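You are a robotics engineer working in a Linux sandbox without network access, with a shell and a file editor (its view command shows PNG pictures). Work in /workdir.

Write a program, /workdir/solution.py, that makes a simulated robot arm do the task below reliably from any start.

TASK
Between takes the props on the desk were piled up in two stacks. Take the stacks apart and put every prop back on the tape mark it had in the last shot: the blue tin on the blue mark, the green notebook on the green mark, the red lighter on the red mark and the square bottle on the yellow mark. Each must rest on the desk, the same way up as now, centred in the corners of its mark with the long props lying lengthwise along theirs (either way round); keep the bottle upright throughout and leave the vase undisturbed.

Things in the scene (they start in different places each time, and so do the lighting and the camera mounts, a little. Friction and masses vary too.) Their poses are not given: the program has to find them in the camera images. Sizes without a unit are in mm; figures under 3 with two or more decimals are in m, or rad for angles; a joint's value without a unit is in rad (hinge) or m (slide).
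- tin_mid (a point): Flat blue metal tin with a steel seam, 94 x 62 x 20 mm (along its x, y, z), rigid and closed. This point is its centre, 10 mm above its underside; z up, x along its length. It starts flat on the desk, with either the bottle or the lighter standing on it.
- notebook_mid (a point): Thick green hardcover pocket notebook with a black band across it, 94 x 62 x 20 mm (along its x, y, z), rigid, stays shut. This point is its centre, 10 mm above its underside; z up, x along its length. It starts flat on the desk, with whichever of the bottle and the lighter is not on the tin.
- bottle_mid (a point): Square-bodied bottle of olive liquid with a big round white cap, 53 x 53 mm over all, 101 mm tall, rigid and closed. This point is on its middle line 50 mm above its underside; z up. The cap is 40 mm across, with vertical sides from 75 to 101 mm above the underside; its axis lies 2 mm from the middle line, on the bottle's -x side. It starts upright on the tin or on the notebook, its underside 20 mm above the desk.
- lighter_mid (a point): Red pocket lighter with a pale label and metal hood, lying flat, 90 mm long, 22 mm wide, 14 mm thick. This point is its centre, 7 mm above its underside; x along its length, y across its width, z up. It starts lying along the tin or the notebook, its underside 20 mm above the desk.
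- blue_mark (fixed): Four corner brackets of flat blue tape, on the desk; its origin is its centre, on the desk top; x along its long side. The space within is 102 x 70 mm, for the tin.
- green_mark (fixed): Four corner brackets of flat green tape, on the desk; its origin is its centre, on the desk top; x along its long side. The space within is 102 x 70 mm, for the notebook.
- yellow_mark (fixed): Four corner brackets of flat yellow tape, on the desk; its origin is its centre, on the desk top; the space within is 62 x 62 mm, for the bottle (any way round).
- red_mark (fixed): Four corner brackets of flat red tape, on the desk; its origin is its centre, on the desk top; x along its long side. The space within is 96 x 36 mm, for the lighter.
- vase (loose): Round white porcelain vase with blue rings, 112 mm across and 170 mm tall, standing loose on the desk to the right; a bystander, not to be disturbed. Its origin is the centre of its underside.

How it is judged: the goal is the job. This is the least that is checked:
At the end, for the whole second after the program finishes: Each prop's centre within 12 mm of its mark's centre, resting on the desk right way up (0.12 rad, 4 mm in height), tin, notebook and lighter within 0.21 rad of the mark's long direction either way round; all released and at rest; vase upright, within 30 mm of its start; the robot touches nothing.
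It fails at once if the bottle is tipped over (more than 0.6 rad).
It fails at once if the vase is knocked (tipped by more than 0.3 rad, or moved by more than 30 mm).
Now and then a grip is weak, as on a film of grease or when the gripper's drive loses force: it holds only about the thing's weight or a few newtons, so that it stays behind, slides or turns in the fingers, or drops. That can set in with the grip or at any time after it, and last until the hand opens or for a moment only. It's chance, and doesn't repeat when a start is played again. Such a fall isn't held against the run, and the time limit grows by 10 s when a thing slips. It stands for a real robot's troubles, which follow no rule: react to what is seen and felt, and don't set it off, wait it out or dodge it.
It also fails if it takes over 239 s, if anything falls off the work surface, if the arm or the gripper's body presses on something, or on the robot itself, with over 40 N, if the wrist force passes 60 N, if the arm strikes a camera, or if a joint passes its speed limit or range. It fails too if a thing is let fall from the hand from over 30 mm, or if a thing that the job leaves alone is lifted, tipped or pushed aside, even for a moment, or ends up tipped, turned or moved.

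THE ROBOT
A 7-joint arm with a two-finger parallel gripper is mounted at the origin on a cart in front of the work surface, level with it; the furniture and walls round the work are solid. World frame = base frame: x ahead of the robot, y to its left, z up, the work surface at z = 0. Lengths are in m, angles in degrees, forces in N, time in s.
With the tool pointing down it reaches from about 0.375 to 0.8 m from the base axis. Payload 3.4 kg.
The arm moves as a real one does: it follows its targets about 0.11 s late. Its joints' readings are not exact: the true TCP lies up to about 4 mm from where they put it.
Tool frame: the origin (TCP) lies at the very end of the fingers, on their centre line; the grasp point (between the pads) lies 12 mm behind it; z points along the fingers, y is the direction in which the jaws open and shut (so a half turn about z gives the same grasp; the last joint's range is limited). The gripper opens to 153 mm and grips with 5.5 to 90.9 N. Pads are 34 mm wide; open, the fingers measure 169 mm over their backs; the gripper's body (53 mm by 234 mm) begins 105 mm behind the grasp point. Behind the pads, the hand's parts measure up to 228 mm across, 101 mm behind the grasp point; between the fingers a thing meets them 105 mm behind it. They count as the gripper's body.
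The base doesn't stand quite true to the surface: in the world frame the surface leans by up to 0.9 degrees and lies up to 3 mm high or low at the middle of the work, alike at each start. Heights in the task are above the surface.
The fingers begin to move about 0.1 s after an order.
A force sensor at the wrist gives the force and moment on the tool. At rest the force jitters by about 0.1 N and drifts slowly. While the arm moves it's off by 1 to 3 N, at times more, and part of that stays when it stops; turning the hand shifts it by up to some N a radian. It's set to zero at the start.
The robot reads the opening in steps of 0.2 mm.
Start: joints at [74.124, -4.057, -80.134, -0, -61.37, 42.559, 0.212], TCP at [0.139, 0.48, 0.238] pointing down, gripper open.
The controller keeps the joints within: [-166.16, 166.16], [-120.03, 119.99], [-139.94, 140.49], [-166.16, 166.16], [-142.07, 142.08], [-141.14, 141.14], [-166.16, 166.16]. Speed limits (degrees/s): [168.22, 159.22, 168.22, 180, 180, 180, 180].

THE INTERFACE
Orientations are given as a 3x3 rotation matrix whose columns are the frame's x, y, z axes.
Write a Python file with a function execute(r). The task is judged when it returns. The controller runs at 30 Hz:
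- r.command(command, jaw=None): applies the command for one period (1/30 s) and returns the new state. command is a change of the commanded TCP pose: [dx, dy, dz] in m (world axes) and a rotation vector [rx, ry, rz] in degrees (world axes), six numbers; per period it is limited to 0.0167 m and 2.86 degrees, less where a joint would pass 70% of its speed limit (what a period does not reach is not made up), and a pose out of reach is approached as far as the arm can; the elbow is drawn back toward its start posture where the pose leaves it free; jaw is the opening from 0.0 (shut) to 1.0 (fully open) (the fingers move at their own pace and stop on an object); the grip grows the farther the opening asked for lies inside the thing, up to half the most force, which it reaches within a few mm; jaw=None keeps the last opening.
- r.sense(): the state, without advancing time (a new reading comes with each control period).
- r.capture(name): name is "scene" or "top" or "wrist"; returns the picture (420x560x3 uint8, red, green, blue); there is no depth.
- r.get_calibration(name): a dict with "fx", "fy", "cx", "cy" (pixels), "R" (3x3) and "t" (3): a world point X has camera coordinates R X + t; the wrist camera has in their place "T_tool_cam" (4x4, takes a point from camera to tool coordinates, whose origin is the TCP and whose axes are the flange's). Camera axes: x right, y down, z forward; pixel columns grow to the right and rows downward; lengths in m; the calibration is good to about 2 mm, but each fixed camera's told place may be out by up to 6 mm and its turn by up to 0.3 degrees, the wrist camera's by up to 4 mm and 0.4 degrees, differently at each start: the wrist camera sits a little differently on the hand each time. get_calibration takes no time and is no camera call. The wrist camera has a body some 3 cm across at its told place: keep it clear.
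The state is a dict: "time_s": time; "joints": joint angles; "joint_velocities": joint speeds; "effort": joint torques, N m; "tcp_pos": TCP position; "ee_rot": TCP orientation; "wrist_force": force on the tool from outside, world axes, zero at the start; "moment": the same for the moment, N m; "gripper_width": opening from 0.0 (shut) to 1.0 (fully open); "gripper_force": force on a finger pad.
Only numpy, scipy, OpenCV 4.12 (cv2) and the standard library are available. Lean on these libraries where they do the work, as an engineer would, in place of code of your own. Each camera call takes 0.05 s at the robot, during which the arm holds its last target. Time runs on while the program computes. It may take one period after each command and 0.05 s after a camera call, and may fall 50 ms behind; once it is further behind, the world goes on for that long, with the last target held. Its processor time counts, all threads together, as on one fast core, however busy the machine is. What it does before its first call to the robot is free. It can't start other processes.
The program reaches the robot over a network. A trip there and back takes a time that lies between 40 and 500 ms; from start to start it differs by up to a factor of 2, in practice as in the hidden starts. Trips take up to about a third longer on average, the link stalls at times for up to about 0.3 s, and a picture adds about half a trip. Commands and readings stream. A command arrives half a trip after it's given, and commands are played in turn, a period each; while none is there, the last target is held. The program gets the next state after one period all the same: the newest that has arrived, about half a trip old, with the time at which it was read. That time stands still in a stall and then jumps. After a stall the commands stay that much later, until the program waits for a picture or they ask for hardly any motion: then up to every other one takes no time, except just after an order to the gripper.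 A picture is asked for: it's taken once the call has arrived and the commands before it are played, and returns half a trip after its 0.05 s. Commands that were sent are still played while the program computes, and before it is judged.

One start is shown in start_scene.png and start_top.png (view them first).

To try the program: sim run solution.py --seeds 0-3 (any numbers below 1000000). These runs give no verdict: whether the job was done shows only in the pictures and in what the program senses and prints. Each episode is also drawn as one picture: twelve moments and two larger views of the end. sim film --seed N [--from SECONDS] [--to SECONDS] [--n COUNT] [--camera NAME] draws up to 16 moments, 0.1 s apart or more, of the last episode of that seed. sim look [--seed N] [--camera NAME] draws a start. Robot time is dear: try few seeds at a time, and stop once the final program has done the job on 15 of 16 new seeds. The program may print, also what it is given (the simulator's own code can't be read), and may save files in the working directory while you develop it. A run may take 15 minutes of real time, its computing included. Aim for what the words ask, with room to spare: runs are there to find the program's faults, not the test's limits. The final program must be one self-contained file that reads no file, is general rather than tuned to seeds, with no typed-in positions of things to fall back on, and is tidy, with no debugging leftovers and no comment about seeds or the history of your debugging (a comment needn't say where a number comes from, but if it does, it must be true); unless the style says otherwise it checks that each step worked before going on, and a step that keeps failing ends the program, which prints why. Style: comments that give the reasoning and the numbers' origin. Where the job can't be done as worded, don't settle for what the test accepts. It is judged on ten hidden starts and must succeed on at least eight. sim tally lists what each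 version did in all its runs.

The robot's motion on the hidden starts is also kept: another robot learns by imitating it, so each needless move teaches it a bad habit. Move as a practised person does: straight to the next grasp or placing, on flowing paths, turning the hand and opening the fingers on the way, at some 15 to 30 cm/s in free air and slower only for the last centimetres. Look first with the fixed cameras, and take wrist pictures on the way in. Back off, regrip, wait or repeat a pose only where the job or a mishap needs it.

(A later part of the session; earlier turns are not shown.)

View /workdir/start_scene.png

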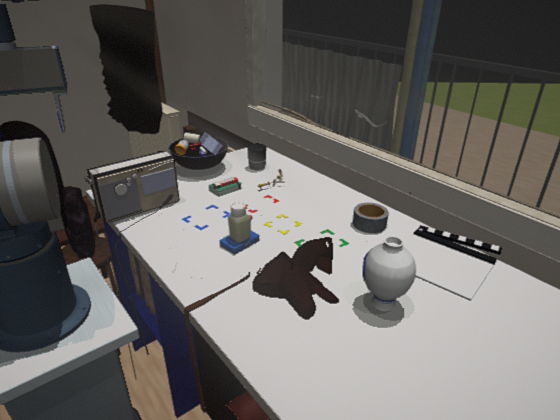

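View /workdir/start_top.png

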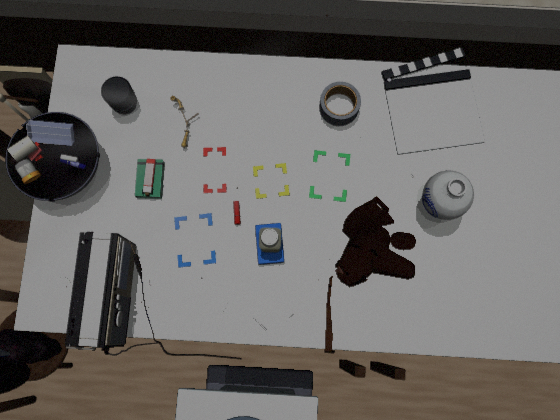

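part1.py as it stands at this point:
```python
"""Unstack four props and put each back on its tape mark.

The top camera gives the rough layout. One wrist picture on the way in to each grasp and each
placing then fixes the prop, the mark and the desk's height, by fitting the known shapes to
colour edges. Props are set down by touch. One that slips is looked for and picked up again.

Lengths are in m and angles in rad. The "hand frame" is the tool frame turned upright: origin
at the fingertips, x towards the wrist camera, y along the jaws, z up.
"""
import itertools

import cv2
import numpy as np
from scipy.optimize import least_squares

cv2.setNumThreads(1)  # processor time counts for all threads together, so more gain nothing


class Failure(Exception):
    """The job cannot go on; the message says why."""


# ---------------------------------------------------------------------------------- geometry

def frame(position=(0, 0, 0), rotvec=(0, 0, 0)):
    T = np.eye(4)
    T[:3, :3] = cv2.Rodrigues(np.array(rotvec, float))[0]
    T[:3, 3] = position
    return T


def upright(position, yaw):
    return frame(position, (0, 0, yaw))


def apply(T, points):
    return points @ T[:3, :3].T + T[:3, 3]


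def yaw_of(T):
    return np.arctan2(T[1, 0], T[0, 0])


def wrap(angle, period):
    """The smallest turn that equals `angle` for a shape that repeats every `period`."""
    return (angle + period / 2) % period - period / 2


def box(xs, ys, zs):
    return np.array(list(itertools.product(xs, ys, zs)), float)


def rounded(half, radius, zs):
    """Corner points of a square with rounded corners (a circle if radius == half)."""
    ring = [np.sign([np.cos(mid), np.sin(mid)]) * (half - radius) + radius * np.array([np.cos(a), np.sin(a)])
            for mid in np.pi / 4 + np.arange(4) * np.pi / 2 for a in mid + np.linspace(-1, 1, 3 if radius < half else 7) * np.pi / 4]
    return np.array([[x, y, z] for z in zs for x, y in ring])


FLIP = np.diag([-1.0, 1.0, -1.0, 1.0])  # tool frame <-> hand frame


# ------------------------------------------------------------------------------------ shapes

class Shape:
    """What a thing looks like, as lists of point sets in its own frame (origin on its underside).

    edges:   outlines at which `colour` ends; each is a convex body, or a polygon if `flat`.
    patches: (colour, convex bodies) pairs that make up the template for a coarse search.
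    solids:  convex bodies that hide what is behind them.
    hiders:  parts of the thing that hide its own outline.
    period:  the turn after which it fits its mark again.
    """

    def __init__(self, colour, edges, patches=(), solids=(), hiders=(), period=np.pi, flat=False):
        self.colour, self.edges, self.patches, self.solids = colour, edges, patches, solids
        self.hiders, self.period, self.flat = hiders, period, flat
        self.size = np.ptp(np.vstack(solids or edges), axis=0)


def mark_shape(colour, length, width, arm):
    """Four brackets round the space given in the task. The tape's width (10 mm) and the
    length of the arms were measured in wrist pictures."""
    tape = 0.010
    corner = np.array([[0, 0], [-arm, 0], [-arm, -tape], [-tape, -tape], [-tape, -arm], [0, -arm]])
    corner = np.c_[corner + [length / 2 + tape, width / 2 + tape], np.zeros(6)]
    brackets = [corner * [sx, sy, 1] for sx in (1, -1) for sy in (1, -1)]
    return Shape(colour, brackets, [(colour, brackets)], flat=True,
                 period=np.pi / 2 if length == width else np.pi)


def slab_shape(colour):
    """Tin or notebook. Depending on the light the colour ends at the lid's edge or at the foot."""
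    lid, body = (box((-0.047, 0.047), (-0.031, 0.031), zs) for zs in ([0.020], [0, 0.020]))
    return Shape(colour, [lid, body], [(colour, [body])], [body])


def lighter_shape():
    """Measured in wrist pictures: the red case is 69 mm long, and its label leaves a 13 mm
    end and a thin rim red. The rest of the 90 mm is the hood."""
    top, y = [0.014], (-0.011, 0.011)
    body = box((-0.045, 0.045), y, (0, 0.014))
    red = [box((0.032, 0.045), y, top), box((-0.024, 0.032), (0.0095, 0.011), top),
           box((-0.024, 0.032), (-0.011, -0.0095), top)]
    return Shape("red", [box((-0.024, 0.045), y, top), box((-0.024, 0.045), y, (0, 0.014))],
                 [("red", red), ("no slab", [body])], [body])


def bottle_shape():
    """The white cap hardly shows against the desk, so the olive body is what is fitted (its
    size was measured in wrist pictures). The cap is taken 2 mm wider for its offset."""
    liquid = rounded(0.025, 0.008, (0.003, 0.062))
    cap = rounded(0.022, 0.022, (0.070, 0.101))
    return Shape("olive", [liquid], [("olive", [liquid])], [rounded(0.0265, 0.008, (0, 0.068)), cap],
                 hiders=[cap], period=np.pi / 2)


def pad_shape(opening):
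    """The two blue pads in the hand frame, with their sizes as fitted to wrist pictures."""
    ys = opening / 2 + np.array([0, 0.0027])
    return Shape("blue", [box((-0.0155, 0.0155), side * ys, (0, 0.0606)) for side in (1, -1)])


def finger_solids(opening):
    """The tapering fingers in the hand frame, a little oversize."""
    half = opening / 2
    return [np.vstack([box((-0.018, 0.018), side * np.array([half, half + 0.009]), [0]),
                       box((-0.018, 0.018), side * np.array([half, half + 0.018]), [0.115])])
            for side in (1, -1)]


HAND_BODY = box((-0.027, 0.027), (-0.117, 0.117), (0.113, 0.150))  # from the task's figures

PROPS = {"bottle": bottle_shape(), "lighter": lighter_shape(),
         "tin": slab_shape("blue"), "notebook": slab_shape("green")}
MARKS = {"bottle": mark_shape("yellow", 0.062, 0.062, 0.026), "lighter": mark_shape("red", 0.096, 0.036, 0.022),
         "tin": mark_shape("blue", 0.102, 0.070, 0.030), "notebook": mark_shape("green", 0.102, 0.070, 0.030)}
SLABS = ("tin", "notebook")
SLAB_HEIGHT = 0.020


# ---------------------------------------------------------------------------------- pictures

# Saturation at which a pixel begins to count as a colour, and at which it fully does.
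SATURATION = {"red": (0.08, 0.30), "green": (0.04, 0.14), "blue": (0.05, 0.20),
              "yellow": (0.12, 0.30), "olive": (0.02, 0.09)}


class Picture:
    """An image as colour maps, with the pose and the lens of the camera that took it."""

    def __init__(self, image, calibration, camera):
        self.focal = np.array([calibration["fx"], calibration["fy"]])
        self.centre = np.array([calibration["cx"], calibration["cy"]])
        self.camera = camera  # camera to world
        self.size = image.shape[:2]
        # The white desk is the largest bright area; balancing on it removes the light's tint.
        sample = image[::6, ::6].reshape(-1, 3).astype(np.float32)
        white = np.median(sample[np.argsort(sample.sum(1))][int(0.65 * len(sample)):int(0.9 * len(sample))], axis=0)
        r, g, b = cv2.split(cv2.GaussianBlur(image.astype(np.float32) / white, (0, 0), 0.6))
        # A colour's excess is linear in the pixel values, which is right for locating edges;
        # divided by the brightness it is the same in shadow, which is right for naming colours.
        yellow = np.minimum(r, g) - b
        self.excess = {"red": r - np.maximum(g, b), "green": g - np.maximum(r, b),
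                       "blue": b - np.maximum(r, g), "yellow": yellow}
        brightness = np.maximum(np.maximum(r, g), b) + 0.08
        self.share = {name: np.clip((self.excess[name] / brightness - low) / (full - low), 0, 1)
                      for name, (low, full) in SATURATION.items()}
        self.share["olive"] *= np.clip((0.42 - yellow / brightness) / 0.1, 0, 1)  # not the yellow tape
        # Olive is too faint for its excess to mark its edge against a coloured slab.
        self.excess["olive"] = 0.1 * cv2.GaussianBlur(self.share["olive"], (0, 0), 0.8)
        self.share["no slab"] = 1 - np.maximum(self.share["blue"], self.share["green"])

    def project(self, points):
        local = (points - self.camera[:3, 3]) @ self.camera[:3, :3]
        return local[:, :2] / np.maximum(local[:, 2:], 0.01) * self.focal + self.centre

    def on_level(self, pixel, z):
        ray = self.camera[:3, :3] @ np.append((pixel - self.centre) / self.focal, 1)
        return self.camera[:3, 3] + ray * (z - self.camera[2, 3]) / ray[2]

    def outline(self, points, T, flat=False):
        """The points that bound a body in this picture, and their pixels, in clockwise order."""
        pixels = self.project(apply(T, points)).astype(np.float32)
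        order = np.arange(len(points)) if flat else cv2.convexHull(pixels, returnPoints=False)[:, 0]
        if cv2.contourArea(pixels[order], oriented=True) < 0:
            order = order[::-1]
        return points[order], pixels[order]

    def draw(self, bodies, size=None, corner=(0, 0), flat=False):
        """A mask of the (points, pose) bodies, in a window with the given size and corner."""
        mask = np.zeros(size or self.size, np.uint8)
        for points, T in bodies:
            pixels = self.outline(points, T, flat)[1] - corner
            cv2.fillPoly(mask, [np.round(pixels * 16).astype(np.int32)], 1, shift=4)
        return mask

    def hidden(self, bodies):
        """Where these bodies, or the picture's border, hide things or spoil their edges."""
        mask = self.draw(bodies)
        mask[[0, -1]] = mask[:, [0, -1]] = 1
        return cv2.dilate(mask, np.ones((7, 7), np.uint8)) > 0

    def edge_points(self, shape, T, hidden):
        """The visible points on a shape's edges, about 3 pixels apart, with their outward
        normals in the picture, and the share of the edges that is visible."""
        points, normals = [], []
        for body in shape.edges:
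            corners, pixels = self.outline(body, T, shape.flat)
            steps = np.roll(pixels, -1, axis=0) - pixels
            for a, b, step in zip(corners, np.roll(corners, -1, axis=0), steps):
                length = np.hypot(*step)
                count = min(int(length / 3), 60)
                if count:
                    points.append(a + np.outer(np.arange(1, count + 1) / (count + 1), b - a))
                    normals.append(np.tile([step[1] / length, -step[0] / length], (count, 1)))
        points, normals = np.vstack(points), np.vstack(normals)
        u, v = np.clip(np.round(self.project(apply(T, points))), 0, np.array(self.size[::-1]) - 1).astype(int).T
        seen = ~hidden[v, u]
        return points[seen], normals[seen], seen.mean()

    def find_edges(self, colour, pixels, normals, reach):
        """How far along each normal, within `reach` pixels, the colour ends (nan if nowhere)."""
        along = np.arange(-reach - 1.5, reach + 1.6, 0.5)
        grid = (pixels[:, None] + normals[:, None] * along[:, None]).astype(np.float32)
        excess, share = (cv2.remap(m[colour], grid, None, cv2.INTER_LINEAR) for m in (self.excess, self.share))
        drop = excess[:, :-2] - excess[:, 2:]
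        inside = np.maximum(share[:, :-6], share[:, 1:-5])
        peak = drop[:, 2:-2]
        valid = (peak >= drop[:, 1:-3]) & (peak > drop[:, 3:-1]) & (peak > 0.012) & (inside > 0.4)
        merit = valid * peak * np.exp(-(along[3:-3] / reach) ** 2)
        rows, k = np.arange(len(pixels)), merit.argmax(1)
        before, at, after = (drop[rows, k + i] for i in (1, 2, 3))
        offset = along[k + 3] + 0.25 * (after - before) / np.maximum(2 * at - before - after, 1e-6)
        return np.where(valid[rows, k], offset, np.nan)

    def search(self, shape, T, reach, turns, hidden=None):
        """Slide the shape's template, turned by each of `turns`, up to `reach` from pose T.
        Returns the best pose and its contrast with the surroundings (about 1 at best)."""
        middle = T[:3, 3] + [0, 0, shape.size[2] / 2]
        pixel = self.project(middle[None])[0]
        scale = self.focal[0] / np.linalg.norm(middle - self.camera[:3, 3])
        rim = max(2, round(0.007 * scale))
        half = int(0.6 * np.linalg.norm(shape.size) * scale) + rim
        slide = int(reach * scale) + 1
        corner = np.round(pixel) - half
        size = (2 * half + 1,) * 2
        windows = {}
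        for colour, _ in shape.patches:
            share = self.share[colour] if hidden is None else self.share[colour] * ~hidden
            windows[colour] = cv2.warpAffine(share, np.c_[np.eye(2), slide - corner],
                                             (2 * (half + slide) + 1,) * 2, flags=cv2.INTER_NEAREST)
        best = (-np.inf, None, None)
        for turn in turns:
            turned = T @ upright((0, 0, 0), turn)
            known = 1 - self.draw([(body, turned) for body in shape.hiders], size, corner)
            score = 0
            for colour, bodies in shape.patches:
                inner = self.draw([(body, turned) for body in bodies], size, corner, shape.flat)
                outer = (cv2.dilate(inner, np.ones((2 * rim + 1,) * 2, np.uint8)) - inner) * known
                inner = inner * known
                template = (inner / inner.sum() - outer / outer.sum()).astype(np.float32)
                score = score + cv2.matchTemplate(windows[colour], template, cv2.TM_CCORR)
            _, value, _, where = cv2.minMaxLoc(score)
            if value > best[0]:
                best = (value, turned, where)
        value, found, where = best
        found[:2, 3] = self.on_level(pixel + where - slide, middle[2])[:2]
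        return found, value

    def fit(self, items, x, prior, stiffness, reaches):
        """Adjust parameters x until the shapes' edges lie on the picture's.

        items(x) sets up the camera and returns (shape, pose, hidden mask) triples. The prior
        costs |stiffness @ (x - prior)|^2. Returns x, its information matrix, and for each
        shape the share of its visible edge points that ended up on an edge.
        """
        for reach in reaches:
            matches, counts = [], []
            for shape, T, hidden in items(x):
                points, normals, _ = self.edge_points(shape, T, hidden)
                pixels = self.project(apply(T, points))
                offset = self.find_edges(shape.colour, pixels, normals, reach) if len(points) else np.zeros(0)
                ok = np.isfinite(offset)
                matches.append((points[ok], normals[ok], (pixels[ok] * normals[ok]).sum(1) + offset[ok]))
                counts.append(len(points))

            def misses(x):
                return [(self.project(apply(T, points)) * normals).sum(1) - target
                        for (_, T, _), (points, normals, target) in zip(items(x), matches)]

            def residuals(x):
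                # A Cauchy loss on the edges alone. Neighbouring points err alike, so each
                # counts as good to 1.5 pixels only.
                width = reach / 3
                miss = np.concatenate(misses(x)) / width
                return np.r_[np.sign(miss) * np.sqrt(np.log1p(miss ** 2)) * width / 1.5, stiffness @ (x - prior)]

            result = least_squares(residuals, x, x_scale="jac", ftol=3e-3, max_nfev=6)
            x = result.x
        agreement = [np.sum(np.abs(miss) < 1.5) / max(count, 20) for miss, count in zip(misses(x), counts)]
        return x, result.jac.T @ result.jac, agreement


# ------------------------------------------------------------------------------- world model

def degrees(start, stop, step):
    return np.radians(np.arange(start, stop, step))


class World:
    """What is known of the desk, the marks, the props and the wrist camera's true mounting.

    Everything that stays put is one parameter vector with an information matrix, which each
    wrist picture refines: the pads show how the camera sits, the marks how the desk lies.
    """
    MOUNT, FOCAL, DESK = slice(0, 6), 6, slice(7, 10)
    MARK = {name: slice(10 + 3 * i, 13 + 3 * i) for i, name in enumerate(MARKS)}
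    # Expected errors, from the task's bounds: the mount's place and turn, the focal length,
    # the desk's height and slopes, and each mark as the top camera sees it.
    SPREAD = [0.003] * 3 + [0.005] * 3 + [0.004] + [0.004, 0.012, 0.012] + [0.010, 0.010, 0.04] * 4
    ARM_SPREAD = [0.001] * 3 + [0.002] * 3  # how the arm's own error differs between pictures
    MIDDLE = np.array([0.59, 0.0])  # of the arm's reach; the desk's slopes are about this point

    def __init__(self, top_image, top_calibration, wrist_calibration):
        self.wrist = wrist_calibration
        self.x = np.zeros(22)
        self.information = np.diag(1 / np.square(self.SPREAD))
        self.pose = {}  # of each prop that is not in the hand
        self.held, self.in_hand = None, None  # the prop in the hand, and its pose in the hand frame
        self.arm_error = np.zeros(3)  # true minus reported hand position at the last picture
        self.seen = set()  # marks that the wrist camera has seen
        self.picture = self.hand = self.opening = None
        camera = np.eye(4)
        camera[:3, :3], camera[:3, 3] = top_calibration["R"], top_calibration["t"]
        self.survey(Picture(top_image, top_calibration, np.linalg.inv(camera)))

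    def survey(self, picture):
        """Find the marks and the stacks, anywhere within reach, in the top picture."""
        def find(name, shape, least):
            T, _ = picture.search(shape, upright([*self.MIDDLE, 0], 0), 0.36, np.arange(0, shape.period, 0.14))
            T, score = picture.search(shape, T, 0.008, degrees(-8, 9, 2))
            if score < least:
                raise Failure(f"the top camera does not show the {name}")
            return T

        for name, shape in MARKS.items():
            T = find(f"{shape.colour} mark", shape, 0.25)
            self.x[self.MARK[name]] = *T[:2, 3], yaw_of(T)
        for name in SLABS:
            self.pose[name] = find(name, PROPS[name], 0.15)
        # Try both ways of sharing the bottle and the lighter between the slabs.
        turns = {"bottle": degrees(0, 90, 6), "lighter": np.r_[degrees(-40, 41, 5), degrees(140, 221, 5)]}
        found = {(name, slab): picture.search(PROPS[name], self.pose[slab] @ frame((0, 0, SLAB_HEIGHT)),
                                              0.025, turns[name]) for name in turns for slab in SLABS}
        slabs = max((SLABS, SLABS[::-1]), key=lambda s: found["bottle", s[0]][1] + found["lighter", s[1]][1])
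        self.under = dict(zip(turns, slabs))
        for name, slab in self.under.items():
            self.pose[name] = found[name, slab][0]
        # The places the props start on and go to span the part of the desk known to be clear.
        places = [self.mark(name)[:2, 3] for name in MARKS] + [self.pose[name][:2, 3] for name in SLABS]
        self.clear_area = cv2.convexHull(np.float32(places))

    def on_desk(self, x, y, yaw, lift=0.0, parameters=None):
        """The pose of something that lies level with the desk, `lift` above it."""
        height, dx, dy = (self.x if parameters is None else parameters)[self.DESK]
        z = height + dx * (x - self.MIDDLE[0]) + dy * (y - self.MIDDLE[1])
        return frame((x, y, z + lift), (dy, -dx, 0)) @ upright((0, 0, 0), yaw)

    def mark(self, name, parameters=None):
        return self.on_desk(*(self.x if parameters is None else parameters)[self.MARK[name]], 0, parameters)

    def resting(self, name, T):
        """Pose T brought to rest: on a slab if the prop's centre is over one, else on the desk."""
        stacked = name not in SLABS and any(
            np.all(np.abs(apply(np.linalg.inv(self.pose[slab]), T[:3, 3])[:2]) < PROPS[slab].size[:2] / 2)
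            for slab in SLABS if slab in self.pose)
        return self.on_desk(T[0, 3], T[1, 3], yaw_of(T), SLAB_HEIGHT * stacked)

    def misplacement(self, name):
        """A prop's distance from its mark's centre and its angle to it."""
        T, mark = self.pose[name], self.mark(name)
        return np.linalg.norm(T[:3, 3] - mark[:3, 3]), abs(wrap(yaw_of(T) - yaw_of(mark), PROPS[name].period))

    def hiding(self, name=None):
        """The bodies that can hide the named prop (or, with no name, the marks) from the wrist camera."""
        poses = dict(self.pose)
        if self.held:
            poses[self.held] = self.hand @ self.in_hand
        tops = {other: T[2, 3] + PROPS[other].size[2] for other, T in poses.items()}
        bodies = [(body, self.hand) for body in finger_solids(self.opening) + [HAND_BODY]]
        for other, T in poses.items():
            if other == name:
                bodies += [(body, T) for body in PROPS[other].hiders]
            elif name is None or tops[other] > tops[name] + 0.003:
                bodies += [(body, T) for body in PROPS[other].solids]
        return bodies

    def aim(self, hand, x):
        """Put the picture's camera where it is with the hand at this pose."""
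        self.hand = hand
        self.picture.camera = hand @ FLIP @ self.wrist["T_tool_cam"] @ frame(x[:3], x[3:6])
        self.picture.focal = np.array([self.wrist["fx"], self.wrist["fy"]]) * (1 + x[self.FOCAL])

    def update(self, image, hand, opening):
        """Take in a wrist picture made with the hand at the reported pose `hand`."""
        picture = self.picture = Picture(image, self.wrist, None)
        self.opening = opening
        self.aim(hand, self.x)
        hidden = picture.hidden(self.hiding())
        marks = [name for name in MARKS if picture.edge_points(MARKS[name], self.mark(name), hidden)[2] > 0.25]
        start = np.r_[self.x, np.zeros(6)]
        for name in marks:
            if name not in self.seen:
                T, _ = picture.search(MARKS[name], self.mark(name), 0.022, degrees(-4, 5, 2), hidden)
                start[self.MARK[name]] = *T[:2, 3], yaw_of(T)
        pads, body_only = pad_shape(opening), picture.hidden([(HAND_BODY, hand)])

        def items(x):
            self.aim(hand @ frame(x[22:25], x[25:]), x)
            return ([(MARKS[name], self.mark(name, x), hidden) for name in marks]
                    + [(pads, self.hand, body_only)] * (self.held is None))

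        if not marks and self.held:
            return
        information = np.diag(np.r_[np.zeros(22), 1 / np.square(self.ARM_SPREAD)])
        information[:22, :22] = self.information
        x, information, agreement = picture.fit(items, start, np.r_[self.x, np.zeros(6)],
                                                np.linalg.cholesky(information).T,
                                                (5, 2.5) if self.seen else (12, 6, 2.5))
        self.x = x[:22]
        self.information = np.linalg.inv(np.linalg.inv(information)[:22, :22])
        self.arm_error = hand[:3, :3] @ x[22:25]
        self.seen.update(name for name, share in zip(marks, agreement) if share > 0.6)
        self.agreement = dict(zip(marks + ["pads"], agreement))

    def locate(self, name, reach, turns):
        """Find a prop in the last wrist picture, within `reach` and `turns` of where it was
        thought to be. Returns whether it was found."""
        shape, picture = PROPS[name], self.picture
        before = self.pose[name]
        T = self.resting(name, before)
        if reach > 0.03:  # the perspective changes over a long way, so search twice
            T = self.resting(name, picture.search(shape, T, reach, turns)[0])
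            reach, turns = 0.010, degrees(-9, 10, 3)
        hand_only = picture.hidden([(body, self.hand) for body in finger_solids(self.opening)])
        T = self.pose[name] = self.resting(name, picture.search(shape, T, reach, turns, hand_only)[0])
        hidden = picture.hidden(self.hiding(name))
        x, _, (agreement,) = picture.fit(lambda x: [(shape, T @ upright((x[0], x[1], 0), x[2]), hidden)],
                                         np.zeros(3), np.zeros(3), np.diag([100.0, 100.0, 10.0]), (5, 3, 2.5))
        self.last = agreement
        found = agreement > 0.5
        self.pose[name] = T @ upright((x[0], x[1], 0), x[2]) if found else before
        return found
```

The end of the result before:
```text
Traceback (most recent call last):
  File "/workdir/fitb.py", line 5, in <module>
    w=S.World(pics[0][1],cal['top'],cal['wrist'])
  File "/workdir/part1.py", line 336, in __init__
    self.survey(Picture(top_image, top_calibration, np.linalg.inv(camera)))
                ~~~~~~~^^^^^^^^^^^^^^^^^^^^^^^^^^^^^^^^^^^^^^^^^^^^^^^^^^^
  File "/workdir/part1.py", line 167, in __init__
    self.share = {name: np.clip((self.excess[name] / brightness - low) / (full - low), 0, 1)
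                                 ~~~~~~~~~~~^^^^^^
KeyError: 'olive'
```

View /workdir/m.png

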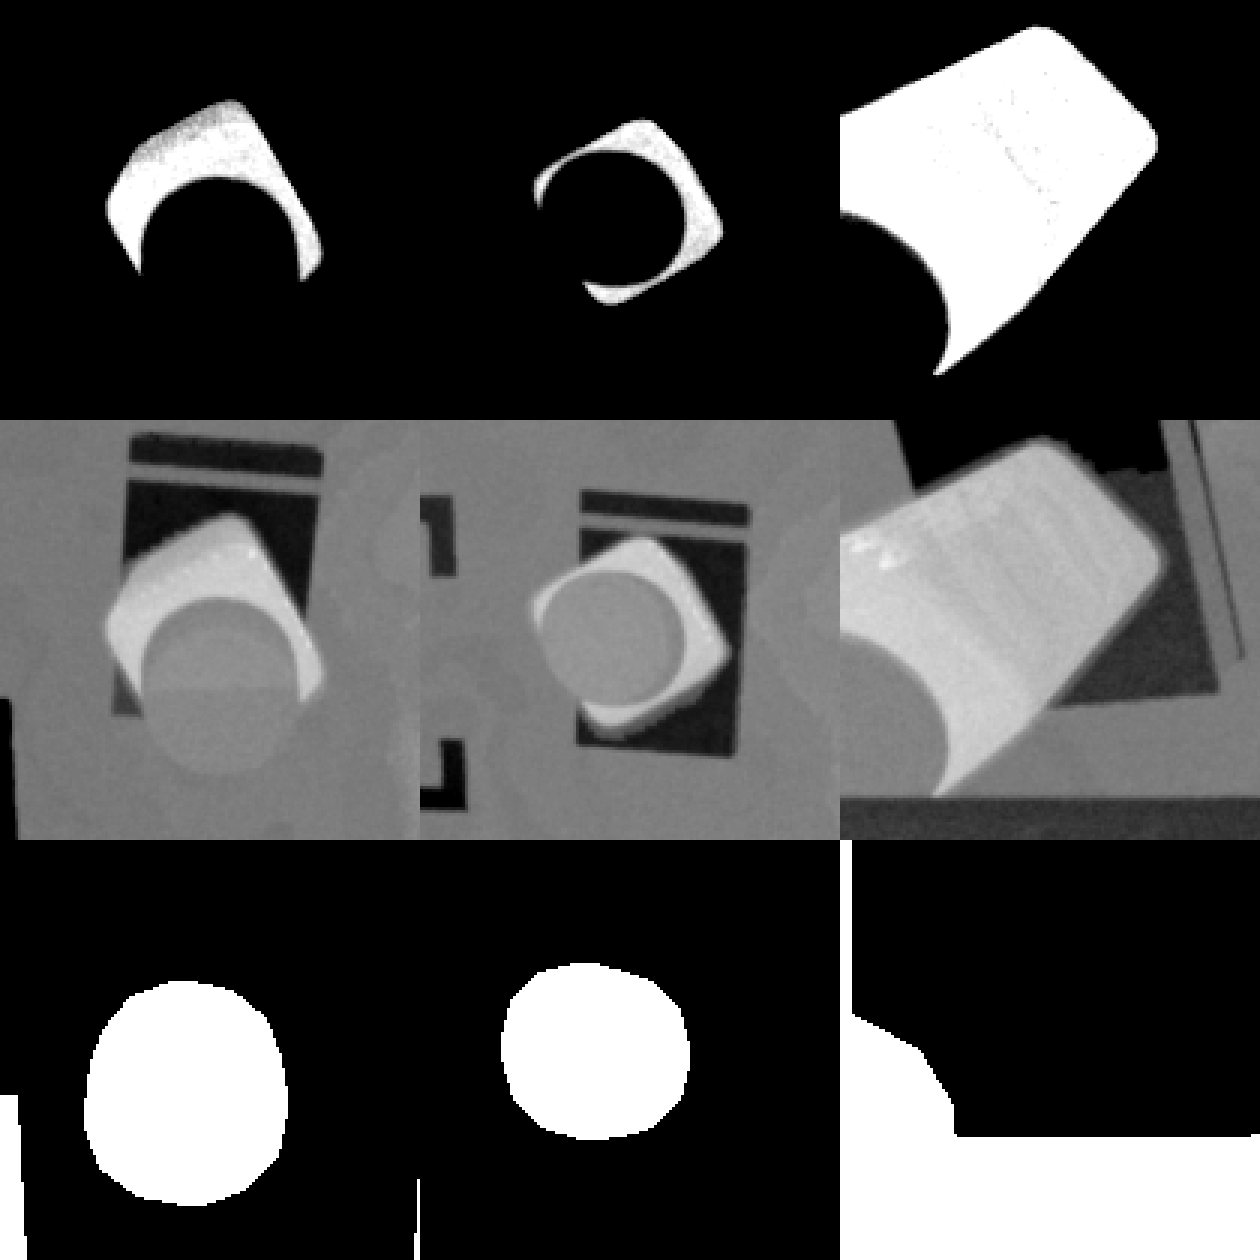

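```bash
cd /workdir; sed -i 's/"yellow": yellow}/"yellow": yellow, "olive": yellow}/' part1.py; python3 fitb.py
```

View /workdir/m.png

```text
[0.6404 0.1404 0.0214] [ 0.6382 -0.021   0.0001]
[ 2.9143  4.2761 40.3201 20.0817  5.4521  2.1739 65.0077 23.0745  2.4879 -0.7111 19.0718 74.8231] 0.757093069383039 185
[ 2.9894  4.4285 40.1542 20.8045  6.5337  2.3772 63.9827 23.7891  2.115  -0.19   19.4735 75.0284] 0.38362067718895443 197
[ 3.0152  4.3981 40.2061 20.9529  6.5686  2.6813 65.561  23.4867  2.102  -0.2226 19.5338 75.0791] 0.3664690086470551 197
[ 3.0119  4.4728 39.6595 20.8493  6.5076  2.6054 64.8212 23.6447  2.1185 -0.2497 19.5253 75.124 ] 0.3680960096776272 197
```

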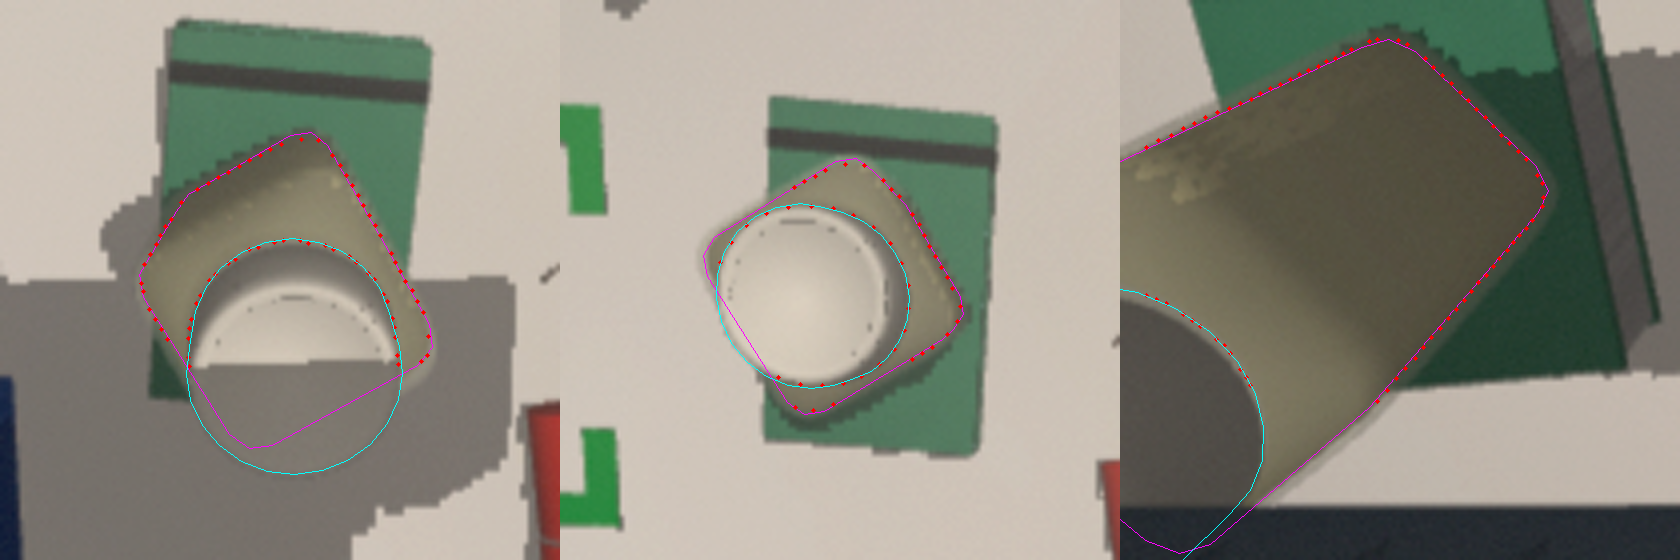

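```bash
cd /workdir; python3 - <<'E'
s=open('part1.py').read()
def rep(a,b):
    global s
    assert s.count(a)==1,a
    s=s.replace(a,b)
rep('''    hiders:  parts of the thing that hide its own outline.
''','''    holes:   convex parts of another colour that stand in front of the coloured ones.
''')
rep("solids=(), hiders=(), period","solids=(), holes=(), period")
rep("self.hiders, self.period, self.flat = hiders,","self.holes, self.period, self.flat = holes,")
a=s.index('    """The white cap hardly');b=s.index('def pad_shape')
s=s[:a]+'''    """The white cap and the clear shell hardly show against the desk, so what is fitted is the
    olive liquid (its size fitted to wrist pictures) and the bite that the cap takes out of it."""
    liquid = np.vstack([rounded(0.0213, 0.0065, [0.003]), rounded(0.0236, 0.0065, [0.065])])
    cap = rounded(0.0195, 0.0195, (0.075, 0.099)) + CAP_OFFSET
    return Shape("olive", [liquid], [("olive", [liquid])],
                 [rounded(0.0265, 0.008, (0, 0.070)), rounded(0.020, 0.020, (0.075, 0.101)) + CAP_OFFSET],
                 holes=[cap], period=np.pi / 2)


'''+s[b:]
rep("def bottle_shape():","CAP_OFFSET = np.array([-0.002, 0, 0])\n\n\ndef bottle_shape():")
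rep("for body in shape.edges:\n            corners, pixels = self.outline(body, T, shape.flat)\n",
    "for body, way in [(body, 1) for body in shape.edges] + [(body, -1) for body in shape.holes]:\n            corners, pixels = (a[::way] for a in self.outline(body, T, shape.flat))\n")
rep("count = min(int(length / 3), 60)","count = min(round(length / 3), 60)")
rep("np.outer(np.arange(1, count + 1) / (count + 1), b - a)","np.outer((np.arange(count) + 0.5) / count, b - a)")
rep('''known = 1 - self.draw([(body, turned) for body in shape.hiders], size, corner)''','''uncovered = 1 - self.draw([(body, turned) for body in shape.holes], size, corner)''')
rep('''size, corner, shape.flat)
                outer = (cv2.dilate(inner, np.ones((2 * rim + 1,) * 2, np.uint8)) - inner) * known
                inner = inner * known
''','''size, corner, shape.flat) * uncovered
                outer = cv2.dilate(inner, np.ones((2 * rim + 1,) * 2, np.uint8)) - inner
''')
rep('''            if other == name:
                bodies += [(body, T) for body in PROPS[other].hiders]
            elif name is None''','''            if name is None''')
rep("[np.sum(np.abs(miss) < 1.5) / max(count, 20)","[np.sum(np.clip(1 - (miss / 2) ** 2, 0, 1)) / max(count, 20)")
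rep('''        pads, body_only =''','''        if marks and not self.seen:
            # The top camera's error is much the same everywhere, so correct the rest with it.
            shift = np.median([(start[:22] - self.x)[self.MARK[name]][:2] for name in marks], axis=0)
            for name in MARKS:
                self.x[self.MARK[name]][:2] += shift
                self.pose[name][:2, 3] += shift
            hidden = picture.hidden(self.hiding())
        pads, body_only =''')
a=s.index('    def locate(')
s=s[:a]+'''    def locate(self, name, reach, turns):
        """Find a prop in the last wrist picture, within `reach` and `turns` of where it was
        thought to be. Returns whether it was found."""
        shape, picture = PROPS[name], self.picture
        hand = picture.hidden([(body, self.hand) for body in finger_solids(self.opening) + [HAND_BODY]])
        before = self.pose[name]
        T = self.resting(name, before)
        if reach > 0.03:  # the perspective changes over a long way, so search twice
            T = self.resting(name, picture.search(shape, T, reach, turns, hand)[0])
            reach, turns = 0.010, degrees(-9, 10, 3)
        T = self.pose[name] = self.resting(name, picture.search(shape, T, reach, turns, hand)[0])
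        hidden = picture.hidden(self.hiding(name))
        # The bottle's cap is off centre, to one of four sides.
        sides = degrees(0, 360, 90) if shape.holes else [0]
        agreement, T = max((self.refine(shape, T @ upright((0, 0, 0), side), hidden, LYING) for side in sides),
                           key=lambda result: result[0])
        self.last = agreement
        found = agreement > FOUND
        self.pose[name] = T if found else before
        return found

    def locate_in_hand(self):
        """Measure how the held prop sits in the hand. Returns whether it could be made out."""
        hidden = self.picture.hidden(self.hiding(self.held))
        agreement, T = self.refine(PROPS[self.held], self.hand @ self.in_hand, hidden, GRIPPED)
        self.last = agreement
        if agreement > FOUND:
            self.in_hand = np.linalg.inv(self.hand) @ T
        return agreement > FOUND

    def refine(self, shape, T, hidden, spread):
        """Fit pose T to the edges; `spread` is its expected error in place and turn (0: fixed)."""
        free = np.eye(6)[:, np.nonzero(spread)[0]] * spread[:, None]

        def moved(x):
            return T @ frame(*np.split(free @ x, 2))

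        zero = np.zeros(free.shape[1])
        x, _, (agreement,) = self.picture.fit(lambda x: [(shape, moved(x), hidden)], zero, zero,
                                              np.eye(len(zero)), (5, 2.5))
        return agreement, moved(x)
'''
rep('''class World:''','''LYING = np.array([0.010, 0.010, 0, 0, 0, 0.1])
GRIPPED = np.array([0.003, 0.003, 0.003, 0, 0, 0.1])
FOUND = 0.3  # the share of a prop's edges that must agree with the picture


class World:''')
open('part1.py','w').write(s)
E
cat > part2.py <<'E'


# ------------------------------------------------------------------------------------ motion

RATE = 30
FULL_OPENING = 0.153


def ease(t, start, duration):
    """Minimum-jerk progress from 0 to 1. The arm rings at about 1.2 Hz after sharper moves."""
    u = np.clip((t - start) / duration, 0, 1)
    return u ** 3 * (10 - 15 * u + 6 * u * u)


def time_for(distance, turn=0.0):
    """A stroke's duration, for peak speeds of about 0.3 m/s and 70 degrees/s."""
    return 0.6 + max(distance / 0.22, abs(turn) / 0.8)


def ticks(duration):
    return np.arange(1, np.ceil(duration * RATE) + 1) / RATE


class Arm:
    """Plays paths of (x, y, z, yaw) targets with the hand pointing down."""

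    def __init__(self, robot):
        self.robot = robot
        self.state = robot.sense()
        self.rotation = self.hand()[:3, :3]
        self.target = np.append(self.state["tcp_pos"], yaw_of(self.hand()))
        self.offset = np.zeros(4)  # where the hand really comes to rest, less its target
        self.opening = FULL_OPENING
        self.waits = []
        self.rest_force = 0.0

    def hand(self):
        """The hand frame as last reported."""
        T = np.eye(4)
        T[:3, :3], T[:3, 3] = self.state["ee_rot"], self.state["tcp_pos"]
        return T @ FLIP

    @property
    def width(self):
        return self.state["gripper_width"] * FULL_OPENING

    @property
    def push(self):
        """The upward force on the hand, over what it was at the last stop."""
        return self.state["wrist_force"][2] - self.rest_force

    @property
    def delay(self):
        """From an order to seeing its effect: one trip (a picture takes one and a half, plus
        its 0.05 s) and the arm's own lag."""
        return max(np.median(self.waits) - 0.05, 0) / 1.5 + 0.15

    def step(self, target):
        rotation = upright((0, 0, 0), target[3])[:3, :3]
        turn = np.degrees(cv2.Rodrigues(rotation @ self.rotation.T)[0][:, 0])
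        self.state = self.robot.command(np.r_[target[:3] - self.target[:3], turn], self.opening / FULL_OPENING)
        self.target, self.rotation = np.array(target), rotation

    def hold(self, duration, until=lambda: False):
        for _ in ticks(duration):
            if until():
                return True
            self.step(self.target)
        return until()

    def brake(self, rest):
        """Come to a halt along the rest of a path, within 0.4 s."""
        rest = np.vstack([self.target, rest])
        for index in np.cumsum(1 - ease(ticks(0.4), 0, 0.4)):
            self.step([np.interp(index, np.arange(len(rest)), column) for column in rest.T])

    def capture(self, camera):
        before = self.state["time_s"]
        image = self.robot.capture(camera)
        self.state = self.robot.sense()
        self.waits.append(self.state["time_s"] - before)
        self.rest_force = self.state["wrist_force"][2]
        return image


# --------------------------------------------------------------------------------------- job

# How each prop is held: the width between the pads, the fingertips' height above its underside,
# and the point held. The fingertips stay 3 to 4 mm above the support, or the cap's lower rim.
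GRASP = {"bottle": (0.040, 0.079, CAP_OFFSET), "lighter": (0.022, 0.0035, np.zeros(3)),
         "tin": (0.062, 0.004, np.zeros(3)), "notebook": (0.062, 0.004, np.zeros(3))}
SQUEEZE = 0.002
ROOM = 0.020  # extra opening to go round a prop: several times the wrist camera's error
HOVER = 0.048  # fingertips above a prop's top for the picture on the way in
CRUISE = 0.060  # least fingertip height between props; the hand's body is then above the vase's height
CARRY = 0.052  # a carried prop's underside clears the 34 mm stack by 18 mm
LIFT = 0.026  # rise this far before moving sideways: the fingertips are then above the prop's top
MARGIN = 0.018  # kept round the standing bottle
TOUCH = 4.0  # N; the force sensor is off by up to 3 N while the arm moves
TRIES = 5
PLACE_TOLERANCE = (0.005, 0.08)  # a prop further from its mark than this is put right


class Job:
    def __init__(self, robot):
        self.arm = Arm(robot)
        self.world = World(self.arm.capture("top"), robot.get_calibration("top"), robot.get_calibration("wrist"))
        self.grip_width = None

    def run(self):
        for name in self.order():
            self.put_on_mark(name)
        for _ in range(TRIES):
            astray = self.inspect()
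            if not astray:
                print("All four props are on their marks.")
                return
            if not any([self.put_on_mark(name, reach=0.05) for name in astray]):
                return
        raise Failure(f"still off the mark: {', '.join(astray)}")

    def order(self):
        """The bottle goes first: on its stack it is taller than the hand's body is high when the
        fingers work at the desk. The others follow in the order with the least empty travel."""
        world = self.world

        def travel(names):
            return sum(np.linalg.norm(world.pose[b][:2, 3] - world.mark(a)[:2, 3]) for a, b in zip(names, names[1:]))

        return min((("bottle",) + rest for rest in itertools.permutations(("lighter",) + SLABS)
                    if rest.index("lighter") < rest.index(world.under["lighter"])), key=travel)

    # ---- moving

    def in_grip(self):
        """The pads close in by SQUEEZE as soon as there is nothing between them."""
        return self.arm.width > self.grip_width - 0.6 * SQUEEZE

    def clears_bottle(self, path, opening):
        """Whether the fingers and their load pass beside or above the standing bottle."""
        world = self.world
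        if "bottle" not in world.pose:
            return True
        bottle = world.pose["bottle"][:3, 3]
        half_length = PROPS[world.held].size[0] / 2 if world.held else 0.018
        dx, dy = (bottle[:2] - path[:, :2]).T
        cos, sin = np.cos(path[:, 3]), np.sin(path[:, 3])
        gap = np.hypot(np.maximum(np.abs(cos * dx + sin * dy) - half_length, 0),
                       np.maximum(np.abs(cos * dy - sin * dx) - opening / 2 - 0.012, 0)) - 0.035  # to its corners
        above = path[:, 2] > bottle[2] + PROPS["bottle"].size[2] + MARGIN
        # Rising from the start is always right, however near the bottle stands.
        rising = np.linalg.norm(path[:, :2] - path[0, :2], axis=1) < 0.002
        return np.all(above | rising | (gap > MARGIN))

    def route(self, goal, opening):
        """The quickest clear path made of three overlapping strokes: up, across and down.
        With the bottle in the way it bows round it or, failing that, arches over it."""
        start, world = self.arm.target, self.world
        across = goal - start
        distance = np.linalg.norm(across[:2])
        side = np.array([-across[1], across[0]]) / max(distance, 1e-6)
        low = max(start[2], goal[2], CRUISE)
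        arch = world.pose["bottle"][2, 3] + PROPS["bottle"].size[2] + MARGIN + 0.012 if "bottle" in world.pose else 0
        ways = [(max(low, arch), 0)] + [(low, bow) for bow in (0, -0.04, 0.04, -0.08, 0.08, -0.12, 0.12) if bow == 0 or (
            cv2.pointPolygonTest(world.clear_area, tuple((start + across / 2)[:2] + bow * side), True) > -0.01)]
        options = []
        for (top, bow), lead, overlap in itertools.product(ways, (0, 0.2, 0.35, 0.5, 0.7, 0.9), (1, 0.75, 0.5, 0.2)):
            up, down = (time_for(top - z) if top - z > 0.001 else 0.001 for z in (start[2], goal[2]))
            over = time_for(np.hypot(distance, 2.3 * bow), across[3])
            descent = max(lead * up + over - overlap * down, 0.8 * up)
            duration = max(descent + down, lead * up + over)
            # A load is better carried low: it has less far to fall.
            options.append((duration + 10 * top * bool(world.held), duration, top, bow, up, lead * up, over, descent, down))
        for _, duration, top, bow, up, departure, over, descent, down in sorted(options):
            t = ticks(duration)
            progress = ease(t, departure, over)
            path = start + np.outer(progress, across)
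            path[:, :2] += np.outer(4 * progress * (1 - progress) * bow, side)
            path[:, 2] = start[2] + (top - start[2]) * ease(t, 0, up) + (goal[2] - top) * ease(t, descent, down)
            away = progress * (distance + 0.05 * abs(across[3])) > 0.002
            if np.all(path[away, 2] > min(start[2] + LIFT, top, goal[2]) - 0.001) and self.clears_bottle(path, opening):
                return path
        raise Failure("no clear path past the bottle")

    def travel(self, goal, opening=None):
        """Go to `goal`, setting the jaws on the way. Returns False if the load is lost."""
        arm = self.arm
        start_height = arm.target[2]
        path = self.route(goal, max(arm.opening, opening or 0))
        for i, target in enumerate(path):
            if opening and (target[2] > min(start_height + LIFT, path[:, 2].max() - 0.001)):
                arm.opening = opening
            arm.step(target)
            if self.world.held and not self.in_grip():
                self.note_loss()
                arm.brake(path[i + 1:])
                return False
        return True

    def descend(self, goal, stop, creep=0.0):
        """Line up over `goal` and go down to it, then on by `creep` at a crawl, until stop().
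        Returns whether it was stopped."""
        arm = self.arm
        start = arm.target
        over = time_for(np.linalg.norm((goal - start)[:2]), (goal - start)[3]) + 0.15
        down = time_for(start[2] - goal[2]) + 0.35  # slow enough not to overshoot
        begin = max(over - 0.65 * down, 0)
        # The arm is stiff (8.5 N/mm, measured), so the crawl goes just 1.5 mm in one delay.
        speed = min(0.0015 / arm.delay, 0.008)
        t = ticks(begin + down + creep / speed)
        path = start + np.outer(ease(t, 0, over), goal - start)
        path[:, 2] = (start[2] + (goal - start)[2] * ease(t, begin, down)
                      - np.clip((t - begin - 0.9 * down) * speed, 0, creep))
        for target in path:
            arm.step(target)
            if stop():
                return True
        return False

    def look(self):
        arm = self.arm
        arm.hold(0.12)  # the arm is that much behind its targets
        image = arm.capture("wrist")
        self.world.update(image, arm.hand(), arm.width)
        arm.offset[:3] = arm.state["tcp_pos"] + self.world.arm_error - arm.target[:3]

    # ---- where the hand goes

    def grasp_goal(self, name):
        """The hand's target for gripping a prop where it lies."""
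        world = self.world
        T = world.pose[name]
        _, height, point = GRASP[name]
        position = apply(T, point + [0, 0, height])
        yaw = np.arctan2(position[1], position[0])  # the last joint's middle
        if name != "bottle":
            yaw += wrap(yaw_of(T) - yaw, np.pi)
        elif np.linalg.norm(position[:2] - self.arm.target[:2]) < 0.03:
            yaw = self.arm.target[3]  # the cap is round: no need to turn once over it
        else:
            yaw -= wrap(yaw_of(world.mark(name)) - yaw_of(T), np.pi / 2) / 2  # half its turn to either side
        return np.append(position, yaw) - self.arm.offset

    def place_goal(self):
        """The hand's target that stands the held prop on the middle of its mark."""
        world = self.world
        mark, period = world.mark(world.held), PROPS[world.held].period
        near = self.arm.target[3] if world.held == "bottle" else np.arctan2(mark[1, 3], mark[0, 3])
        yaw = near + wrap(yaw_of(mark) - yaw_of(world.in_hand) - near, period)
        position = mark[:3, 3] - apply(upright((0, 0, 0), yaw), world.in_hand[:3, 3])
        return np.append(position, yaw) - self.arm.offset

    # ---- the steps

    def put_on_mark(self, name, reach=0.020):
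        """Bring one prop to its mark, trying again after a mishap. Returns whether it was moved."""
        for attempt in range(TRIES):
            self.approach(name, reach)
            if np.all(np.less(self.world.misplacement(name), PLACE_TOLERANCE)):
                return attempt > 0
            if self.pick(name) and self.place(name):
                return True
            reach = 0.08
        raise Failure(f"the {name} is not on its mark after {TRIES} tries")

    def approach(self, name, reach):
        """Stop above a prop, jaws ready, and find it. If it isn't there, look from higher up."""
        width, height, _ = GRASP[name]
        hover = PROPS[name].size[2] - height + HOVER
        for extra, reach in ((0.04 * (reach > 0.03), reach), (0.14, 0.16)):
            wide = reach > 0.03
            self.travel(self.grasp_goal(name) + [0, 0, hover + extra, 0], 0.1 if wide else width + ROOM)
            self.look()
            if self.world.locate(name, reach, degrees(0, 360 if name != "tin" else 180, 6) if wide else degrees(-15, 16, 3)):
                if np.linalg.norm((self.grasp_goal(name) - self.arm.target)[:2]) < 0.03:
                    return
                self.travel(self.grasp_goal(name) + [0, 0, hover, 0], width + ROOM)
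                self.look()
                if self.world.locate(name, 0.015, degrees(-9, 10, 3)):
                    return
        raise Failure(f"the wrist camera cannot find the {name} lying the right way up")

    def pick(self, name):
        arm, world = self.arm, self.world
        width, _, point = GRASP[name]
        arm.opening = width + ROOM
        if self.descend(self.grasp_goal(name), lambda: arm.push > 2 * TOUCH):
            print(f"The fingers met something on the way to the {name}.")
            return False
        arm.opening = width - SQUEEZE
        gripped = arm.hold(arm.delay + 0.7, lambda: arm.state["gripper_force"] > 5 and abs(arm.width - width) < 0.003)
        if not gripped:
            print(f"No firm grip on the {name}.")
            self.release(name)
            return False
        self.grip_width = width
        hand = arm.hand()
        hand[:3, 3] += world.arm_error
        T = np.linalg.inv(hand) @ world.pose.pop(name)
        # The pads centre what they close on, and square up anything with flat sides.
        yaw = yaw_of(T) - (name != "bottle") * wrap(yaw_of(T), np.pi)
        world.held, world.in_hand = name, upright(T[:3, 3], yaw)
        world.in_hand[1, 3] -= apply(world.in_hand, point)[1]
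        return True

    def place(self, name):
        """Carry the held prop to its mark and set it down. Returns whether all went as it should."""
        arm, world = self.arm, self.world
        goal = self.place_goal()
        goal[2] = max(goal[2] + CARRY, CRUISE)
        if not self.travel(goal):
            return False
        self.look()
        if not self.in_grip():
            self.note_loss()
            return False
        as_gripped = world.in_hand
        seated = world.locate_in_hand()
        print("in hand", name, seated, world.last, (world.in_hand - as_gripped)[:3, 3] * 1e3, np.degrees(yaw_of(world.in_hand) - yaw_of(as_gripped)))
        if world.in_hand[2, 3] > as_gripped[2, 3] - 0.003:
            world.in_hand[2, 3] = as_gripped[2, 3]  # the picture tells the depth less well than the grasp did
        goal = self.place_goal()
        early = 0.001 if seated else 0.015
        touched = self.descend(goal + [0, 0, early, 0], lambda: arm.push > TOUCH or not self.in_grip(), early + 0.006)
        if not self.in_grip():
            self.note_loss()
            return False
        error = arm.state["tcp_pos"][2] + world.arm_error[2] - (goal + arm.offset)[2]
        print("touch", name, touched, error * 1e3, arm.delay)
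        world.pose[name] = world.resting(name, upright((goal + arm.offset)[:3], goal[3]) @ world.in_hand)
        world.held = None
        self.release(name)
        return seated and touched and abs(error) < 0.004

    def release(self, name):
        """Open just clear of the prop, taking the pressure off the desk meanwhile."""
        arm = self.arm
        arm.opening = GRASP[name][0] + 0.014
        start = arm.target
        for t in ticks(0.25):  # the fingers start 0.1 s late
            arm.step(start + [0, 0, 0.0015 * ease(t, 0, 0.25), 0])

    def note_loss(self):
        """The load has left the fingers: it should lie about under where they were then."""
        world, name = self.world, self.world.held
        print(f"The {name} slipped out of the fingers.")
        world.pose[name] = world.resting(name, self.arm.hand() @ world.in_hand)
        world.held = None

    def inspect(self):
        """Draw back to where one picture shows all the marks; return the props that aren't on theirs."""
        world = self.world
        marks = np.array([world.mark(name)[:2, 3] for name in MARKS])
        x, y = (marks.min(0) + marks.max(0)) / 2
        self.travel(np.array([x - 0.02, y, 0.24, 0]), FULL_OPENING)
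        self.look()
        astray = [name for name in PROPS if not (world.locate(name, 0.010, degrees(-4, 5, 4))
                                                 and np.all(np.less(world.misplacement(name), PLACE_TOLERANCE)))]
        print({name: np.round(np.multiply(world.misplacement(name), [1e3, 57.3]), 1) for name in PROPS})
        return astray


def execute(r):
    try:
        Job(r).run()
    except Failure as failure:
        print(f"Stopped: {failure}.")
E
cat > rec.py <<'E'


_execute = execute
class _Rec:
    def __init__(s, r): s.r=r; s.ev=[]
    def command(s,c,jaw=None):
        st=s.r.command(c,jaw); s.ev.append(('cmd',np.array(c),jaw,st)); return st
    def sense(s):
        st=s.r.sense(); s.ev.append(('sense',st)); return st
    def capture(s,n):
        im=s.r.capture(n); s.ev.append(('cap',n,im)); return im
    def get_calibration(s,n):
        c=s.r.get_calibration(n); s.ev.append(('cal',n,c)); return c
def execute(r):
    import pickle,traceback
    np.set_printoptions(precision=2,suppress=True,linewidth=150)
    q=_Rec(r)
    try: _execute(q)
    except Exception: print(traceback.format_exc())
    k='%d'%(r.get_calibration('top')['fx']*1000)
    print('log',k); pickle.dump(q.ev,open('/workdir/d/run_%s.pk'%k,'wb'))
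E
cat part1.py part2.py > solution.py; cat solution.py rec.py > dev.py; python3 off.py && sim run dev.py --seeds 1
```

```text
0.31790066299999986 {'bottle': 'notebook', 'lighter': 'tin'} [ 0.6343 -0.0173  1.3651  0.4721  0.1621  0.4549  0.6842 -0.1644  0.0349  0.6299  0.2662  3.1149]
tin [ 0.4624 -0.0154  0.    ] 24.064227395494576
notebook [0.6395 0.1369 0.    ] 172.47100090029355
bottle [0.6348 0.1391 0.02  ] -151.52899909970645
lighter [ 0.46   -0.0177  0.02  ] -0.9357726045054251
3 0.437 {'bottle': np.float64(0.9938939187206791), 'lighter': np.float64(0.9914191906759136), 'tin': np.float64(0.9948271382635034), 'notebook': np.float64(0.9918563130220375), 'pads': np.float64(0.9679565510362532)} [ 0.0018 -0.0029  0.0012  0.0006 -0.0011  0.0009 -0.0001  0.0004  0.0058  0.0127] [-0.0001  0.0001 -0.    ] [ 0.6372 -0.0208  0.0004]
   bottle True 0.5986877629935401 [0.6394 0.135  0.0224] 29.540328480554987 0.207
   notebook True 0.7809935458712389 [0.6421 0.1342 0.0024] 175.10726611149437 0.079
5 0.233 {'bottle': np.float64(0.9940560161686367), 'lighter': np.float64(0.9920017729281826), 'pads': np.float64(0.9023380230955415)} [ 0.0019 -0.0026  0.0012  0.002  -0.0018 -0.0001 -0.0003  0.0002  0.0072  0.0133] [-0.0009  0.0005  0.0001] [ 0.6387 -0.0212  0.0003]
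   lighter True 0.56785960591523 [ 0.4666 -0.0216  0.019 ] -2.5913137932877586 0.16
   tin True 0.7215140362773564 [ 0.4677 -0.0191 -0.0009] 23.131025599274555 0.1
7 0.27 {'bottle': np.float64(0.9942148237360671), 'tin': np.float64(0.9938729493026183), 'pads': np.float64(0.645498414278768)} [ 0.002  -0.0028  0.0013  0.0014 -0.0017  0.0008 -0.0003  0.0002  0.0082  0.0135] [ 0.0009 -0.0003 -0.    ] [ 0.638  -0.0211  0.0003]
8 0.256 {'bottle': np.float64(0.9918496018822797), 'tin': np.float64(0.9918651180086999), 'pads': np.float64(0.09645167301220511)} [ 0.002  -0.003   0.0013  0.0001 -0.0021 -0.0001 -0.0003 -0.0011  0.0054  0.0157] [ 0.0019 -0.0004  0.0032] [ 0.6373 -0.0209 -0.0012]
2 0.304 {'bottle': np.float64(0.9915208105927759), 'lighter': np.float64(0.9888047835388548), 'tin': np.float64(0.9934958363566504), 'notebook': np.float64(0.9900631694689599), 'pads': np.float64(0.9673907094028816)} [ 0.002  -0.0028  0.0015  0.0013 -0.0019  0.0011 -0.0018 -0.0012  0.0063  0.0146] [-0.     -0.0005  0.0012] [ 0.6374 -0.0208 -0.0012]
   bottle True 0.7950989186100693 [0.6393 0.1347 0.0211] 27.9138913763925 0.176
   lighter True 0.36838354520891653 [ 0.4643 -0.0205  0.0177] -1.199223514333926 0.095
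   tin True 0.8579900188355232 [ 0.4663 -0.0178 -0.0023] 22.572265247458805 0.061
   notebook True 0.8871433779445779 [0.6418 0.1343 0.0011] 174.845349014313 0.041
seed 1: ran (119.24 s, 2.77 s of it while the program computed)
  peaks (forces smoothed over 0.04 s; joint_speed as a share of its limit): {'wrist_N': 23.29, 'joint_speed': 0.27}
  printed:
    in hand bottle True 0.570537591947841 [0.38 0.31 1.67] 1.4359527062817883
    touch bottle True 0.38489164162942846 0.6388666666666658
    in hand lighter True 0.6016604221525181 [-1.06  0.13 -1.05] 0.31100229489896325
    touch lighter True 0.4912262864185651 0.6444000000000016
    in hand tin True 0.9013094893902885 [-1.9   0.1  -4.07] 0.11614917675907172
    touch tin True -3.893492343506055 0.6444000000000016
    in hand notebook True 0.8280170394731242 [-2.02  0.1  -2.91] -359.8623200575002
    touch notebook True -0.3950649100241572 0.6444000000000016
    {'bottle': array([0.8, 0.9]), 'lighter': array([2.5, 0.1]), 'tin': array([2.3, 0.1]), 'notebook': array([8.6, 0.3])}
    in hand notebook True 0.6251495463889916 [-0.51  0.08 -3.25] -0.2922034758718424
    touch notebook True -3.956497824487931 0.6499999999999996
    {'bottle': array([0.8, 1.1]), 'lighter': array([2.6, 0.1]), 'tin': array([2.4, 0.1]), 'notebook': array([10.5,  0.1])}
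    in hand notebook True 0.8383608604537516 [ 1.29  0.14 -2.85] -0.14907592176978432
    touch notebook True -0.8752574975736064 0.6527666666666657
    {'bottle': array([0.9, 1.1]), 'lighter': array([2.5, 0. ]), 'tin': array([2.3, 0.1]), 'notebook': array([11.5,  0.8])}
    in hand notebook True 0.64507997867282 [-1.83  0.13 -3.18] -0.3471847215196176
    touch notebook True -3.825508515164201 0.649999999999998
    {'bottle': array([0.8, 1.3]), 'lighter': array([2.5, 0.1]), 'tin': array([2.4, 0.1]), 'notebook': array([10.5,  0.1])}
    in hand notebook True 0.8371536064282477 [-1.91  0.12 -3.35] -0.025584147287347567
    touch notebook True -3.4773835038577277 0.6527666666666705
    {'bottle': array([0.8, 1.4]), 'lighter': array([2.6, 0.2]), 'tin': array([2.3, 0. ]), 'notebook': array([8.9, 0.1])}
    in hand notebook True 0.6366793290244331 [-0.72  0.07 -3.33] 359.61294743647005
    touch notebook True -3.8691340597300385 0.649999999999998
    Stopped: still off the mark: notebook.
    log 573084
seed 1 drawn, picture: /workdir/pics/film_3_1.png
1 run
```

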